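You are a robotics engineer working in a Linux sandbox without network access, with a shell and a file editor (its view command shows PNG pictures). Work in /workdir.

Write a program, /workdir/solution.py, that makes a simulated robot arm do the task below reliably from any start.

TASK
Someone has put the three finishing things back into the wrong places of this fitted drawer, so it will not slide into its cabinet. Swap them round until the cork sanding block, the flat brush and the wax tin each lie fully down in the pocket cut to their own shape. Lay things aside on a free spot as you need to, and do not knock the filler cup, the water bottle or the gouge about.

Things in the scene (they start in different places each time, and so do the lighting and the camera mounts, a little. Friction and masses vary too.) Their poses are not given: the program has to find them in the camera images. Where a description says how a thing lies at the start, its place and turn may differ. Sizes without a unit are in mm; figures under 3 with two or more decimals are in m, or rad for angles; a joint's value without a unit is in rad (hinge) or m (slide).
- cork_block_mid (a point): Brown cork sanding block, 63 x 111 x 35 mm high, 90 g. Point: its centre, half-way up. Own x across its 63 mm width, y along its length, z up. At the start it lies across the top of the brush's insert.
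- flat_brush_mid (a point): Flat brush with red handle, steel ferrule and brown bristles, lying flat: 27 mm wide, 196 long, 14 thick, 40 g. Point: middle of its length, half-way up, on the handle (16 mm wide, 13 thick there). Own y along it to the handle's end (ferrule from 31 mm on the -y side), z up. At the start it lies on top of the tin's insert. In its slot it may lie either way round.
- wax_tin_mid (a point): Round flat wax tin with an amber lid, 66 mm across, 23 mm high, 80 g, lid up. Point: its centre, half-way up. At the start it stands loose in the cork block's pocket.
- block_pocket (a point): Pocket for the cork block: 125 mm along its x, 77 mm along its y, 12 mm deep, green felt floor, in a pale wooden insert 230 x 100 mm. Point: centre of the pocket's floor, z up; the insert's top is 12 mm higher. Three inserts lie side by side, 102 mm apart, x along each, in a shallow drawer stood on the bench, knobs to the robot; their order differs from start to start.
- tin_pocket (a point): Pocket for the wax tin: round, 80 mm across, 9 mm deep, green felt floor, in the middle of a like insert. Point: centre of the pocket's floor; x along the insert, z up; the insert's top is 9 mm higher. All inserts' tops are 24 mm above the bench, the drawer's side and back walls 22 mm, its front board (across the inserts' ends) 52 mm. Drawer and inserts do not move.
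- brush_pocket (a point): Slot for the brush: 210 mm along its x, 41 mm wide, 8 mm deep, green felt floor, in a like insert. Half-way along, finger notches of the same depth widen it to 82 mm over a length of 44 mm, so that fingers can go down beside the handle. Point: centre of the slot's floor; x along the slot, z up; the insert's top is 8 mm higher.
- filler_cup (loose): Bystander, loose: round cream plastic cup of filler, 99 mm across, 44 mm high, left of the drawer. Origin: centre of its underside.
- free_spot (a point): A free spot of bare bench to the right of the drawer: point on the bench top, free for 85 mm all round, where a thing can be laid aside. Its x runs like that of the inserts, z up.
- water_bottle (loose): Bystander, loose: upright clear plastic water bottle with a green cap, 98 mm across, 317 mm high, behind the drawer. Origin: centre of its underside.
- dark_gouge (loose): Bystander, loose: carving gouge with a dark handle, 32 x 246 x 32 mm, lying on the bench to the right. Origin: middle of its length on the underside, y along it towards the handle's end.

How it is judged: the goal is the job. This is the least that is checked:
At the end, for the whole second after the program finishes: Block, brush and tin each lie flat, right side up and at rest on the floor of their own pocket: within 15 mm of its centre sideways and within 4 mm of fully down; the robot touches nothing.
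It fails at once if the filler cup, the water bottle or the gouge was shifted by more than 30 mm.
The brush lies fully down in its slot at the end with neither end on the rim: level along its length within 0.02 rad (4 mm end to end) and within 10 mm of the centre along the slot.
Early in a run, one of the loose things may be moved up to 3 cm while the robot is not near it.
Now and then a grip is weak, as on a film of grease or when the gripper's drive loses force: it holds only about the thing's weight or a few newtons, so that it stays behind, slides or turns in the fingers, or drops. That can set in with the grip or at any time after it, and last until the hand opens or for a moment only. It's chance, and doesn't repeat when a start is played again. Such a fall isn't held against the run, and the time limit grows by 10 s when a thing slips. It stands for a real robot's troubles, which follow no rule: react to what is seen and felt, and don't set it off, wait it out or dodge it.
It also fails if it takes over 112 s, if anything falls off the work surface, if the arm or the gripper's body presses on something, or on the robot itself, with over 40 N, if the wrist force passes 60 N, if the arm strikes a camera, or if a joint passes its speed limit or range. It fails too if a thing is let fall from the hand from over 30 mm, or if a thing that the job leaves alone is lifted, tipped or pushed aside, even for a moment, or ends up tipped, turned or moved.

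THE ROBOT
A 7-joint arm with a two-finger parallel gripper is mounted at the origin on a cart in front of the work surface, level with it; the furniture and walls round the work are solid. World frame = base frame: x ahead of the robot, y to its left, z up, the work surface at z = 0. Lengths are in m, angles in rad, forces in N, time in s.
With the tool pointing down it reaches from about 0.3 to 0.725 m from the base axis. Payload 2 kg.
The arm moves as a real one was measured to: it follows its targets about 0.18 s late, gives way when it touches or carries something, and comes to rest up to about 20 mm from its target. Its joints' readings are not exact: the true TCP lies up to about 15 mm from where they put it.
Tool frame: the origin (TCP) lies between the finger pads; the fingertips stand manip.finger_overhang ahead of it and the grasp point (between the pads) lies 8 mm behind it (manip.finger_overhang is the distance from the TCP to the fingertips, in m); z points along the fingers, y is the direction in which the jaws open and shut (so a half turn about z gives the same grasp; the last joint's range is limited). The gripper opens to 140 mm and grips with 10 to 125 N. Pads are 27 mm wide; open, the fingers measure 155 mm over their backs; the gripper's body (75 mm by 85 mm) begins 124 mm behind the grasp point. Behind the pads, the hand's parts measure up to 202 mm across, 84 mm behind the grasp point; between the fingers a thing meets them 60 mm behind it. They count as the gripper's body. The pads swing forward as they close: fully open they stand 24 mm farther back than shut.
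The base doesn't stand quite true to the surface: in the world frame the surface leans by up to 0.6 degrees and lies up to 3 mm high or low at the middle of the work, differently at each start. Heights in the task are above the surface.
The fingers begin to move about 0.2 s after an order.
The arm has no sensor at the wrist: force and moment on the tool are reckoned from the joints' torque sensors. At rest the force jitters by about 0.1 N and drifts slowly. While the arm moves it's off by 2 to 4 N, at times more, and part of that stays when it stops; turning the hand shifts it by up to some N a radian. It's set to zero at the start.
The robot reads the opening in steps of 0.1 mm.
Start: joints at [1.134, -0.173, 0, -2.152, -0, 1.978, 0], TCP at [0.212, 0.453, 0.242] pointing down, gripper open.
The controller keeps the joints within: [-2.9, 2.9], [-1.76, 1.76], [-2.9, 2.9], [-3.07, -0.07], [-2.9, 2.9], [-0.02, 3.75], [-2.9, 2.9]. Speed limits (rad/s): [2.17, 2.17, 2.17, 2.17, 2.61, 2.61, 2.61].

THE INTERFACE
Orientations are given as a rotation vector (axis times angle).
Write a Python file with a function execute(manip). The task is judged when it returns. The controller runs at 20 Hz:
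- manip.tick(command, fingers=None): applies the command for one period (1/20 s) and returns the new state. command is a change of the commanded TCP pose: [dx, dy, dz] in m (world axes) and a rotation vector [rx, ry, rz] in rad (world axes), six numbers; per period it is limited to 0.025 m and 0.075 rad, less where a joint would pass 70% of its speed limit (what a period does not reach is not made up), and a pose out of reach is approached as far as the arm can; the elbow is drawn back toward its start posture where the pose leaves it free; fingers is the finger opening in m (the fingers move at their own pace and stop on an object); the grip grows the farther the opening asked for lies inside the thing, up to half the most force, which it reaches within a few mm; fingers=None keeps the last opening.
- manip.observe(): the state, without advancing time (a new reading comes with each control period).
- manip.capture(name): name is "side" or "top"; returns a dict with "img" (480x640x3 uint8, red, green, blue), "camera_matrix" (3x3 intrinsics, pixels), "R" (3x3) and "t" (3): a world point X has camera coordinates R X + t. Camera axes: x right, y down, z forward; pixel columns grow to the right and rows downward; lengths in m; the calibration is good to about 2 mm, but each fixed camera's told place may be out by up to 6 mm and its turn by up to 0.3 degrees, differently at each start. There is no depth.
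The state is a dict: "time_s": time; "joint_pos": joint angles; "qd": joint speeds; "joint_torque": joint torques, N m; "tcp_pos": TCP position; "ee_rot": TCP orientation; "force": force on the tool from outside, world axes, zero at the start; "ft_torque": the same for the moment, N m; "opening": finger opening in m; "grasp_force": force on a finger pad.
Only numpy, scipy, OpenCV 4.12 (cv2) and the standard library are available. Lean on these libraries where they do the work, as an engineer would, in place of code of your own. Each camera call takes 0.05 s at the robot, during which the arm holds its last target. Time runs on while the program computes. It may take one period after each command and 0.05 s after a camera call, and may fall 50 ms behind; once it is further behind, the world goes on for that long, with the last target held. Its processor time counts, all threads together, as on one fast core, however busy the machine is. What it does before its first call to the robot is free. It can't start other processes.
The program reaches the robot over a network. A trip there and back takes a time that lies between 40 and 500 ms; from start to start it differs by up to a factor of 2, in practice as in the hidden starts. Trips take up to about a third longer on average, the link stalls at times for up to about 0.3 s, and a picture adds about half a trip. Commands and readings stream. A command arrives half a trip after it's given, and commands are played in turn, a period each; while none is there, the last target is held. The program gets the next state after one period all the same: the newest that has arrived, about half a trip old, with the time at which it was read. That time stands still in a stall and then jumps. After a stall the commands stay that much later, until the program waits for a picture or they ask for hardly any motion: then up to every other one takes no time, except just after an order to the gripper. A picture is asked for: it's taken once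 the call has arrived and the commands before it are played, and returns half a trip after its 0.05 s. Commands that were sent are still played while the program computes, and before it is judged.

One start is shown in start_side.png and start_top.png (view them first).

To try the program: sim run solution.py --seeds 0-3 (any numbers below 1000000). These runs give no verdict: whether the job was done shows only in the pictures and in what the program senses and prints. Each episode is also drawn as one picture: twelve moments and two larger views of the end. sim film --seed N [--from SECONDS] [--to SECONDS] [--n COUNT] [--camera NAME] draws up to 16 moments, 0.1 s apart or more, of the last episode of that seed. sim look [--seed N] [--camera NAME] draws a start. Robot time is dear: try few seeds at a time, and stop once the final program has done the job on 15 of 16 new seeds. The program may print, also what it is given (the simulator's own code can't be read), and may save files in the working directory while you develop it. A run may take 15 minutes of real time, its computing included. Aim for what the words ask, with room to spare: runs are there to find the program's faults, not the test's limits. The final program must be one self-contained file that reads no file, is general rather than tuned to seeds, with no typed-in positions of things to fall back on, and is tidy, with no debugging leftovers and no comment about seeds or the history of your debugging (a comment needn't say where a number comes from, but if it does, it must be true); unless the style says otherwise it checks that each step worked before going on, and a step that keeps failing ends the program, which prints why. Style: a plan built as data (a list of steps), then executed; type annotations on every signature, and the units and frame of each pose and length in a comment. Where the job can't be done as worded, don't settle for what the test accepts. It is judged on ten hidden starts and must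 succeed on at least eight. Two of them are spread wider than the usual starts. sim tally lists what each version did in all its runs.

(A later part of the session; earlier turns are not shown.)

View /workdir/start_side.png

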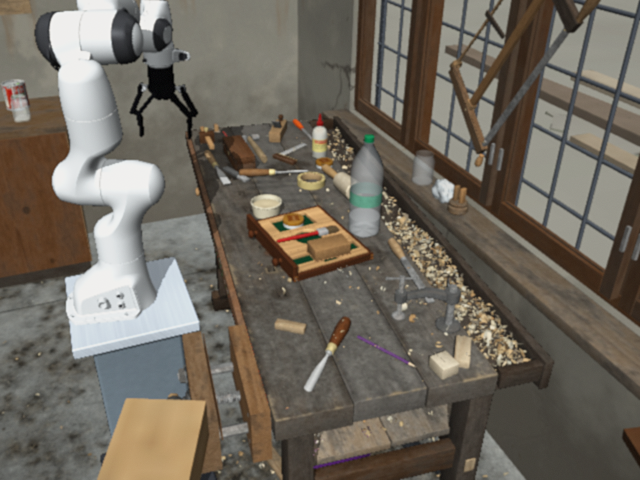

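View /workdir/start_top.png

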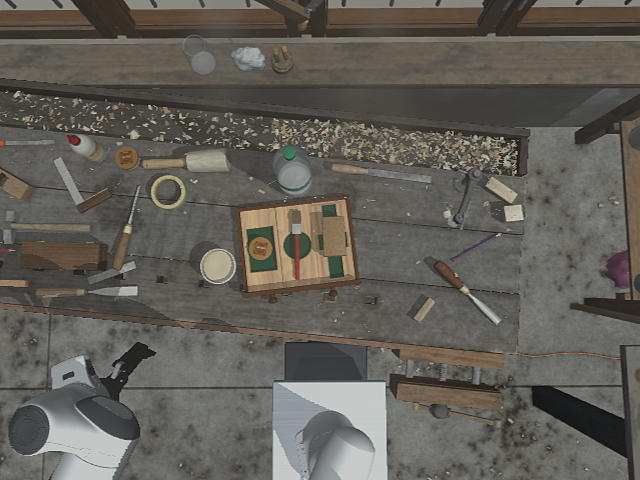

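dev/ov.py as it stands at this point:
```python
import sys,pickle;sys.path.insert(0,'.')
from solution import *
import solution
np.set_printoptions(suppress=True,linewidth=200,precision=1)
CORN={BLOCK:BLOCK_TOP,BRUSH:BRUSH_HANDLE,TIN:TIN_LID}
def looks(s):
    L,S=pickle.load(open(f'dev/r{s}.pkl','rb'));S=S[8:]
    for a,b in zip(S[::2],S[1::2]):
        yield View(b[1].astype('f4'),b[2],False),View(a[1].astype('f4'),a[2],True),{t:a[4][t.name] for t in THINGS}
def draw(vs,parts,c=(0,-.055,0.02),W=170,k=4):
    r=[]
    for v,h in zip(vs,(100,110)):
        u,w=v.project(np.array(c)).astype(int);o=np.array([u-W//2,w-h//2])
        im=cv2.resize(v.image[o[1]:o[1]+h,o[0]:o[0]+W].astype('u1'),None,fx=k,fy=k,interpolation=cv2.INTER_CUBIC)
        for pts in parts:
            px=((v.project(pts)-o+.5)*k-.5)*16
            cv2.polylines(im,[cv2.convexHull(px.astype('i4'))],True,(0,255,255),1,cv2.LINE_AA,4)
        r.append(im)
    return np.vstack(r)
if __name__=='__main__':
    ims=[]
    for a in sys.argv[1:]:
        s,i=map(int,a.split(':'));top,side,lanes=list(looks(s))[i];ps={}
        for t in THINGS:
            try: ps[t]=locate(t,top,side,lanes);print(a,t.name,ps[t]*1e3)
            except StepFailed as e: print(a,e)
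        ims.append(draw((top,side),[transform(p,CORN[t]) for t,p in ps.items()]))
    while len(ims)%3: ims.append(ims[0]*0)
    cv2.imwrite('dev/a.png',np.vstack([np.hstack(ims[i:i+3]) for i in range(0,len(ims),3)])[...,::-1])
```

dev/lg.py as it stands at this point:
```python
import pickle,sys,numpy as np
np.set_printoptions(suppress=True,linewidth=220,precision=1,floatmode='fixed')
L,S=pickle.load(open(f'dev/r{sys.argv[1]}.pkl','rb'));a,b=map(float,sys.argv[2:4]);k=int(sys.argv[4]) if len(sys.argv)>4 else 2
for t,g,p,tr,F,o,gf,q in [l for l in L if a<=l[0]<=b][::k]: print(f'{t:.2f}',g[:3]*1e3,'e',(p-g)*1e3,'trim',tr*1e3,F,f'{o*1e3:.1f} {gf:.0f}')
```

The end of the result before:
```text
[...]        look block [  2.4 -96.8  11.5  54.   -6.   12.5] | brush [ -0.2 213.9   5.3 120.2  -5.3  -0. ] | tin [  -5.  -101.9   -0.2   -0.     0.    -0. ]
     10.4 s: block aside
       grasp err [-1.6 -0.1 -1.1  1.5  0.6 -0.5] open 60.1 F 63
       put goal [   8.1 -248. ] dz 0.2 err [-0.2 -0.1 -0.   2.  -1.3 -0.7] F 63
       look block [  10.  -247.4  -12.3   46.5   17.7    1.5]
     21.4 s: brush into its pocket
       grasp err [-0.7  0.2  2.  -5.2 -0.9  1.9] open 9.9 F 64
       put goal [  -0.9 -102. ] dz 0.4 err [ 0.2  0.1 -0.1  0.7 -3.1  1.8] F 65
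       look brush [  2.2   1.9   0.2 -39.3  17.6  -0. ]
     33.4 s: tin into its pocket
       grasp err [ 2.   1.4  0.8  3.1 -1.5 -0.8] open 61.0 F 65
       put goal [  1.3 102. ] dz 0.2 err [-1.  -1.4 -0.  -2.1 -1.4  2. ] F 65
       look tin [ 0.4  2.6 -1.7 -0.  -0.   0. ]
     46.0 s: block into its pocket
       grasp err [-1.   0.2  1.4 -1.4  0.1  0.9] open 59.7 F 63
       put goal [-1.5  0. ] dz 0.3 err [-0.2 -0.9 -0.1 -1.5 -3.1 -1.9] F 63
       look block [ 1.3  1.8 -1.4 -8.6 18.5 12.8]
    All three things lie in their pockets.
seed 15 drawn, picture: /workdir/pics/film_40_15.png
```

```bash
cd /workdir; python3 dev/ov.py 15:1 15:2 10:1 10:4 13:4 11:4 | grep block; python3 dev/lg.py 15 16.5 20 3
```

View /workdir/dev/a.png

```text
15:1 block [  10.  -247.4   17.2   46.5   17.7    1.5]
15:2 block [   9.7 -247.4   17.2   45.2   15.3    1.8]
10:1 block [   2.1 -246.5   18.5  -29.8   -1.6   11. ]
10:4 block [ -0.6  -0.1  29.3 -24.   28.4  -5.9]
13:4 block [  5.3 104.8  26.8   2.7   1.4  -1.2]
11:4 block [  2.5   1.1  29.2 -35.8  21.3 -28.1]
16.52 [   7.7 -236.8   52.4] e [-0.2 37.9 -5.3 12.6  9.6  1.6] trim [ 0.6  1.5  1.1  2.3 -0.7  4.4] [-1.1 -2.5 -0.3] 59.9 63
16.68 [   8.1 -247.2   52.4] e [-0.4 24.0 -4.9  6.8  9.5  3.1] trim [ 0.6  1.5  1.1  2.3 -0.7  4.4] [-0.0 -3.3  1.0] 59.9 63
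16.82 [   8.1 -248.0   52.4] e [-0.8  7.9 -4.7  0.2  9.1  4.5] trim [ 0.6  1.5  1.1  2.3 -0.7  4.4] [ 0.4 -3.3  1.1] 59.9 63
16.98 [   8.1 -248.0   52.4] e [-1.3  1.2 -4.7 -3.2  8.5  5.4] trim [ 0.6  1.5  1.1  2.3 -0.7  4.4] [ 0.8 -4.1  0.8] 59.9 63
17.12 [   8.1 -248.0   49.4] e [-1.7  0.8 -1.9 -3.5  8.0  5.6] trim [ 0.8  1.3  1.3  2.8 -1.9  3.5] [ 0.9 -3.4  0.6] 59.9 63
17.27 [   8.1 -248.0   44.9] e [-1.6  1.1  2.3 -2.9  6.3  5.9] trim [ 1.1  1.2  1.3  3.3 -3.1  2.7] [ 1.0 -3.3  0.3] 59.9 63
17.43 [   8.1 -248.0   40.4] e [-1.7  1.6  5.1 -1.7  2.5  6.3] trim [ 1.3  1.0  1.3  3.7 -3.9  1.8] [ 0.5 -3.7  0.5] 59.9 63
17.57 [   8.1 -248.0   35.9] e [-2.0  1.5  5.5 -1.1  0.8  5.5] trim [ 1.6  0.8  1.3  3.9 -4.2  0.8] [ 0.5 -3.5  0.3] 59.9 63
17.73 [   8.1 -248.0   31.4] e [-2.1  1.2  5.1 -0.8  0.6  4.0] trim [ 1.9  0.6  1.3  4.0 -4.3  0.1] [ 0.5 -3.0  0.4] 59.9 63
17.87 [   8.1 -248.0   26.8] e [-1.8  0.9  5.1 -0.7  0.5  2.6] trim [ 2.2  0.4  1.3  4.2 -4.4 -0.5] [ 0.2 -2.1  0.2] 59.9 63
18.02 [   8.1 -248.0   22.3] e [-1.4  0.6  4.9 -0.6  0.3  1.3] trim [ 2.5  0.3  1.3  4.3 -4.4 -0.8] [ 0.5 -1.9  0.9] 59.9 63
18.18 [   8.1 -248.0   17.8] e [-1.1  0.3  5.0 -0.6  0.0  0.2] trim [ 2.7  0.2  1.3  4.4 -4.5 -0.9] [ 0.2 -2.4  1.7] 59.9 63
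18.32 [   8.1 -248.0   13.3] e [-0.8  0.0  5.0 -0.4 -0.2 -0.7] trim [ 2.8  0.2  1.3  4.4 -4.5 -0.9] [ 0.6 -2.5  1.6] 59.9 63
18.48 [   8.1 -248.0    8.8] e [-0.7 -0.2  5.1  0.1 -0.4 -1.6] trim [ 2.9  0.2  1.3  4.5 -4.4 -0.8] [ 0.5 -1.9  1.5] 59.9 63
18.62 [   8.1 -248.0    4.3] e [-0.3 -0.2  7.7  1.1 -1.2 -1.5] trim [ 3.0  0.2  1.3  4.4 -4.3 -0.5] [-0.9 -2.2  7.7] 59.9 63
18.77 [   8.1 -248.0    9.3] e [-0.2 -0.1  2.7  2.2 -1.3 -1.0] trim [ 3.0  0.2  1.3  4.4 -4.3 -0.5] [-1.5 -2.3  9.4] 59.9 63
18.93 [   8.1 -248.0   12.0] e [-0.2 -0.1  0.0  2.0 -1.4 -0.6] trim [ 3.0  0.2  1.3  4.4 -4.3 -0.5] [-1.5 -2.1  7.6] 59.9 63
19.07 [   8.1 -248.0   12.0] e [-0.3 -0.1  0.2  1.9 -1.1 -0.5] trim [ 3.0  0.2  1.3  4.4 -4.3 -0.5] [-0.6 -2.3  4.8] 59.9 63
19.23 [   8.1 -248.0   12.0] e [-0.3 -0.0  0.2  3.1 -1.2 -0.8] trim [ 3.0  0.2  1.3  4.4 -4.3 -0.5] [ 0.6 -2.2  2.3] 73.6 0
19.38 [   8.1 -248.0   19.1] e [-0.3  0.2 -6.9  4.5 -1.2 -1.1] trim [ 3.0  0.2  1.3  4.4 -4.3 -0.5] [ 0.3 -1.9  2.3] 74.0 0
19.52 [   8.1 -248.0   35.9] e [ -0.0   0.1 -23.4   5.3  -1.2  -1.5] trim [ 3.0  0.2  1.3  4.4 -4.3 -0.5] [ 0.1 -1.6  1.5] 74.0 0
19.68 [   8.1 -248.0   56.1] e [  1.6   0.4 -37.1   5.1   3.3  -3.2] trim [ 3.0  0.2  1.3  4.4 -4.3 -0.5] [-0.1 -1.7  1.3] 74.0 0
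19.82 [   8.1 -248.0   72.9] e [  4.5   1.6 -37.3   5.1   5.5  -3.0] trim [ 3.0  0.2  1.3  4.4 -4.3 -0.5] [ 0.4 -1.4  1.4] 74.0 0
19.98 [   8.1 -248.0   80.0] e [  6.4   2.7 -22.9   5.4   3.6  -1.2] trim [ 3.0  0.2  1.3  4.4 -4.3 -0.5] [ 0.4 -1.9  1.3] 74.0 0
```

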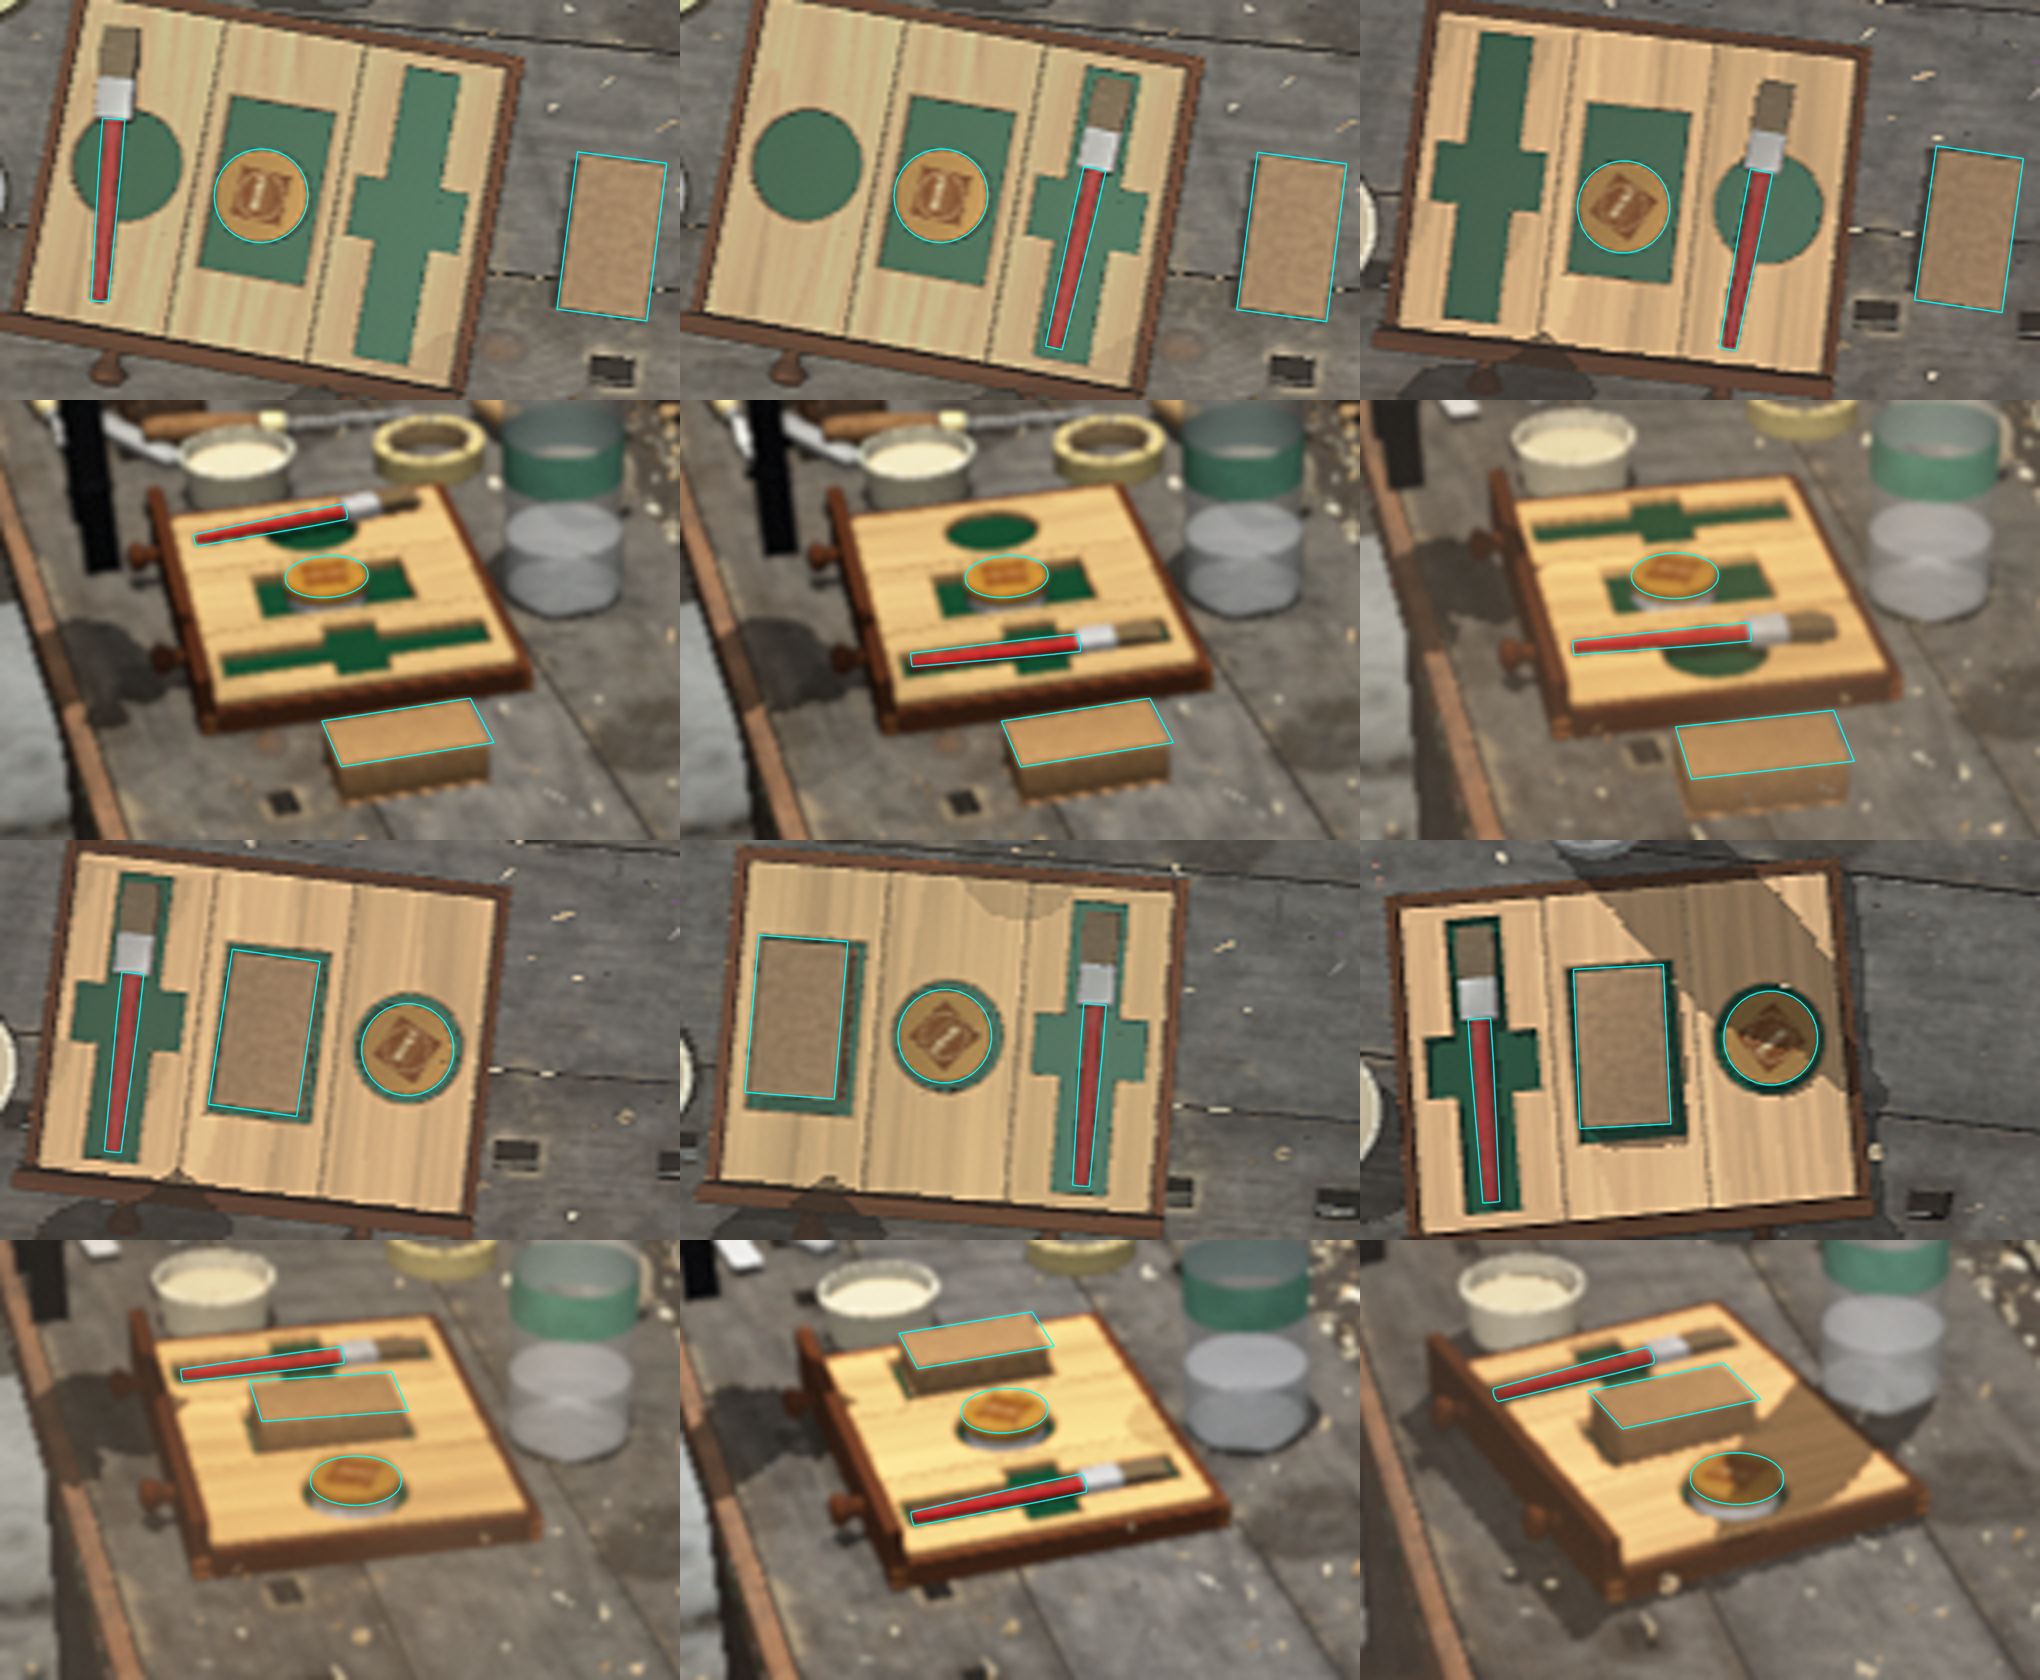

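```bash
cd /workdir; cat dev/ed.py - <<'E' | python3 -
B("            hand = release.corrected","        if np.abs(misses",'''            after = grip.offset(release.corrected(errors), pose)
            # The jaws centre a thing between them; along the pads it stays where it was taken.
            return np.array([(after[0] - before[0]) / 0.002, after[1] / 0.0012])

''')
R("if np.abs(misses(self.errors)[0]) < 4:","if np.abs(misses(self.errors)).max() < 4:")
R("        if np.abs(misses(self.errors)).max() < 4:  # else it has slipped on the way","        if abs(misses(self.errors)[0]) < 3:  # else it has slipped on the way")
W()
E
cat > dev/drop.py <<'E'

_carry=Workplace.carry;_tick=Arm.tick;_st=dict(n=0,on=None,k=0)
def _c(self,thing,xy,z):
    share=DROPS.pop(thing.name,None)
    if share is not None: _st.update(on=(thing,self.arm.goal[1],xy[1],share),k=0)
    return _carry(self,thing,xy,z)
def _tk(self,goal,learn=0.0):
    if _st['on']:
        th,a,b,sh=_st['on']
        if _st['k'] or (self.pose[1]-a)/(b-a)>sh:
            _st['k']+=1;self.fingers=th.width+.004 if _st['k']<6 else max(th.width-.02,0)
            if _st['k']==1: print('   DROP',th.name,self.pose*1e3)
            if _st['k']>=6:_st['on']=None
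    return _tick(self,goal,learn)
Workplace.carry=_c;Arm.tick=_tk
E
cat > dev/rund.sh <<'E'
cd /workdir; (cat solution.py dev/wrap.py dev/drop.py; echo "DROPS=$2") > dev/dbg.py
sim run dev/dbg.py --seeds $1 | grep -v '^1 run\|printed:\|drawer \['; mv dev/g_*.pkl dev/r$1.pkl 2>/dev/null
E
bash dev/rund.sh 16 "dict(brush=.15,tin=.1)"; bash dev/rund.sh 2 "dict(block=.12,brush=.3)";  bash dev/rund.sh 4 "dict(tin=.3,brush=.05)"; bash dev/rund.sh 13 "dict(block=.1,tin=.02)"
```

```text
seed 16: ran (80.03 s, 2.37 s of it while the program computed)
  peaks (forces smoothed over 0.04 s; joint_speed as a share of its limit): {'wrist_N': 13.38, 'joint_speed': 0.45}
       look block [ -17.1 -103.    10.6   87.8    2.2   -4.4] | brush [  -5.3 -100.5    8.9 -144.9  -58.4   -0. ] | tin [ -5.7 206.6  -4.1   0.   -0.    0. ]
     10.3 s: block aside
       grasp err [-0.6  0.3  0.4  0.6 -1.1  1. ] open 59.7 F 64
       put goal [  -0.8 -248. ] dz 5.8 err [ 1.3  0.7 -0.  -0.6 -6.3  2.1] F 65
       look block [   0.5 -349.3  -10.5   19.2    7.1   34.6]
     23.5 s: brush into its pocket
       grasp err [-0.6 -0.7  1.1  0.7 -0.4 -0.5] open 9.8 F 65
       DROP brush [  -3.3  -81.1   42.8 -113.6    0.7    0.4]
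    the brush slipped out of the fingers
       look brush [ -2.9   8.7   1.7  14.1 -33.5  -0. ]
     33.3 s: brush into its pocket
       grasp err [-1.2 -2.1 -0.1 -0.6  1.  -2.2] open 12.1 F 31
       put goal [-1.6  0. ] dz 2.1 err [-0.2 -1.2 -0.   2.1 -3.8 -0.5] F 64
       look brush [  0.6  -0.9   0.1   5.  -43.   -0. ]
     42.2 s: tin into its pocket
       grasp err [ 1.7  0.5 -0.   2.3 -0.5 -2.1] open 62.2 F 33
       DROP tin [-2.6 79.5 52.2  5.1  4.6 -6.3]
    the tin slipped out of the fingers
       look tin [ 0.1 89.9  9.7  0.  -0.   0. ]
     52.7 s: tin into its pocket
       grasp err [-0.5 -0.8  2.   1.7 -1.6 -0.9] open 60.6 F 63
       put goal [  -1.3 -102. ] dz 0.9 err [ 0.  -0.5  0.1 -1.  -2.6 -0.6] F 63
       look tin [ 1.2  0.1 -1.5  0.   0.  -0. ]
     63.8 s: block into its pocket
       grasp err [ 3.2  1.1  2.2 -1.9 -4.9  5.6] open 59.7 F 63
       put goal [  2.2 102. ] dz -1.1 err [ 1.4 -1.7 -0.   1.7 -7.5 -6.1] F 63
       look block [  0.8   2.3  -3.  -12.    6.3   4.1]
    All three things lie in their pockets.
seed 16 drawn, picture: /workdir/pics/film_41_16.png
seed 2: ran (101.07 s, 3.23 s of it while the program computed)
  peaks (forces smoothed over 0.04 s; joint_speed as a share of its limit): {'wrist_N': 12.48, 'joint_speed': 0.42}
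       look block [  8.9 101.   10.8 -42.8   0.3  -9.6] | brush [   1.3 -195.8    8.5  -47.8  -41.9    0. ] | tin [ 21.2 101.3  -2.1  -0.   -0.    0. ]
     10.3 s: block aside
       grasp err [-0.1  0.9  2.5  0.2 -1.3  2.8] open 59.7 F 63
       DROP block [  9.   57.7  67.8 -36.5   9.1   0.1]
    the block slipped out of the fingers
    the tin is not to be seen lying right side up
       look block [   2.2   -2.6   21.2 -331.1  -47.6    0.2]
     19.7 s: block aside
       grasp err [ 2.4  0.8  1.6 -0.2 -1.8  0.8] open 59.9 F 63
       put goal [   2.5 -251. ] dz 7.3 err [ 1.2 -0.1 -0.7  1.3 -4.4 -0.2] F 66
       look block [   1.2 -249.   -10.4   13.3    2.   -10.1]
     35.1 s: brush into its pocket
       grasp err [ 2.6  1.4  0.5  2.5 -0.8  0.5] open 10.2 F 63
       DROP brush [  1.9 -26.2  50.9 -25.2  -0.8  -2.2]
    the brush slipped out of the fingers
       look brush [ -1.8 -49.7   7.  -23.2 -37.8   0. ]
     45.5 s: brush into its pocket
    the fingers met something above the brush
       look brush [ -1.8 -49.7   7.  -23.6 -38.2   0. ]
     51.9 s: brush into its pocket
    the fingers met something above the brush
       look brush [ -1.8 -49.7   6.9 -23.4 -36.    0. ]
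     57.3 s: brush into its pocket
    the fingers met something above the brush
       look brush [ -1.8 -49.7   7.  -23.5 -38.3   0. ]
     62.8 s: brush into its pocket
       grasp err [ 2.5  1.   6.8 -0.6 -3.5  3.6] open 7.5 F 56
       put goal [  1.8 102. ] dz 0.7 err [ 0.1 -0.6 -0.1 -1.6 -4.5  2.4] F 51
       look brush [ -0.    1.6  -1.5  11.  -14.2  -0. ]
     73.6 s: tin into its pocket
       grasp err [-0.4  1.   3.2 -5.4  0.   4.5] open 60.2 F 66
       put goal [  -1.7 -102. ] dz 0.9 err [ 0.9 -0.1 -0.  -0.5 -6.8  1.4] F 66
       look tin [ 0.1  0.9 -1.2 -0.   0.  -0. ]
     85.0 s: block into its pocket
       grasp err [ 3.  -2.4  2.3 11.5 -3.  -6. ] open 59.8 F 63
       put goal [2.3 0. ] dz -0.3 err [ 0.1 -1.6 -0.1  1.8 -4.3 -5.8] F 63
       look block [  3.5  -0.5  -0.2 -32.4  12.9 -18.3]
    All three things lie in their pockets.
seed 2 drawn, picture: /workdir/pics/film_42_2.png
seed 4: ran (91.87 s, 2.69 s of it while the program computed)
  peaks (forces smoothed over 0.04 s; joint_speed as a share of its limit): {'wrist_N': 10.17, 'joint_speed': 0.35}
       look block [  22.1 -105.4   10.7   53.9    6.1  -17.2] | brush [ 14.7 -97.9  10.2   6.2 -67.3   0. ] | tin [  0.2 203.6  -3.4   0.   -0.    0. ]
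     10.7 s: block aside
       grasp err [-1.3 -0.2  0.1 -0.1 -0.1  0.5] open 59.6 F 63
       put goal [  -0.9 -251. ] dz -0.1 err [ 0.2  0.7 -0.1  1.  -1.8  1.7] F 64
       look block [   1.9 -353.4  -10.4    6.1  -18.    38. ]
     25.8 s: brush into its pocket
       grasp err [-0.2 -0.2  1.4  0.8 -1.3 -0.7] open 9.5 F 63
    the brush slipped out of the fingers
       DROP brush [ 12.6 -90.9  83.7  10.7   1.1  -0.8]
       look brush [ 15.6 -99.    9.7  19.4 -61.   -0. ]
     34.9 s: brush into its pocket
       grasp err [-0.   0.8  0.5 -1.3 -1.7  2. ] open 9.7 F 64
       put goal [-0.8  0. ] dz 0.0 err [ 1.5  0.5 -0.1 -1.2 -7.7  3.2] F 65
       look brush [  1.4   0.1  -0.3   5.3 -46.2  -0. ]
     47.6 s: tin into its pocket
       grasp err [ 0.1 -1.6  0.7  2.2 -1.6 -0.5] open 60.7 F 64
    the tin slipped out of the fingers
       look tin [ 10.7 196.7  -2.5   0.   -0.    0. ]
     54.6 s: tin into its pocket
       grasp err [ 0.   3.6  0.1  2.9 -3.2  7.1] open 60.6 F 64
       DROP tin [ 8.9 36.8 51.3 -0.4 11.9  3.4]
    the tin slipped out of the fingers
       look tin [ 1.6 38.6  8.4 -0.  -0.   0. ]
     64.8 s: tin into its pocket
       grasp err [-1.   0.7  0.2  1.8 -1.2  1.2] open 60.7 F 65
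       put goal [  -1.8 -102. ] dz -0.4 err [  2.1   1.   -0.1   2.9 -11.9   1. ] F 65
       look tin [ 0.6  0.3 -0.9  0.   0.  -0. ]
     75.4 s: block into its pocket
       grasp err [-1.5  0.9 -0.8  0.2  2.2  0.1] open 61.3 F 35
       put goal [ -1.5 102. ] dz 0.3 err [ 0.3 -0.7 -0.1 -0.8 -5.1 -2. ] F 64
       look block [  3.2  -2.2  -1.5   5.6   2.1 -15. ]
    All three things lie in their pockets.
seed 4 drawn, picture: /workdir/pics/film_43_4.png
seed 13: ran (63.43 s, 2.17 s of it while the program computed)
  peaks (forces smoothed over 0.04 s; joint_speed as a share of its limit): {'wrist_N': 12.73, 'joint_speed': 0.46}
       look block [  15.4 -204.1   11.8   66.6   -3.7    0. ] | brush [ 15.2 102.8   6.8 195.5 -26.4  -0. ] | tin [-23.2 103.1  -4.4  -0.   -0.    0. ]
     10.1 s: block aside
       grasp err [-1.4  0.4 -2.   0.8  0.6  0.6] open 59.8 F 64
       DROP block [  13.4 -120.5   45.9   54.8    9.1    3.3]
    the block slipped out of the fingers
       look block [   0.6 -321.1  -12.5    3.9    8.3  -21.2]
     20.1 s: brush into its pocket
       grasp err [-0.2  0.3 -2.   6.7 -1.8 -3.4] open 10.1 F 63
       put goal [  -0.6 -102. ] dz -0.5 err [ 0.6 -0.8 -0.1 -3.5 -8.7  3.6] F 64
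       look brush [  0.3  -1.9  -0.   11.2 -26.7  -0. ]
     31.2 s: tin into its pocket
       grasp err [-2.3 -1.5 -2.1 -1.7  0.5 -3.3] open 70.0 F 14
       DROP tin [-24.2  98.4  20.2  -1.   -1.2  -8.5]
    the tin slipped out of the fingers
       look tin [-21.2 100.2  -3.9  -0.   -0.    0. ]
     37.8 s: tin into its pocket
       grasp err [ 0.  -4.1 -0.4  1.5 -0.2 -5.2] open 60.7 F 59
       put goal [-0.4  0. ] dz 0.3 err [ 0.5  1.7 -0.  -0.8 -5.9  4.5] F 65
       look tin [-0.5 -0.  -1.2  0.   0.  -0. ]
     48.2 s: block into its pocket
       grasp err [-0.1  0.9  1.9 -0.1 -2.4  2.3] open 59.6 F 63
       put goal [ -1.1 102. ] dz 0.5 err [ 1.3 -0.9  0.   0.2 -7.7 -3.7] F 63
       look block [ 4.5  2.6 -2.7  1.1  4.1 -2.2]
    All three things lie in their pockets.
seed 13 drawn, picture: /workdir/pics/film_44_13.png
```

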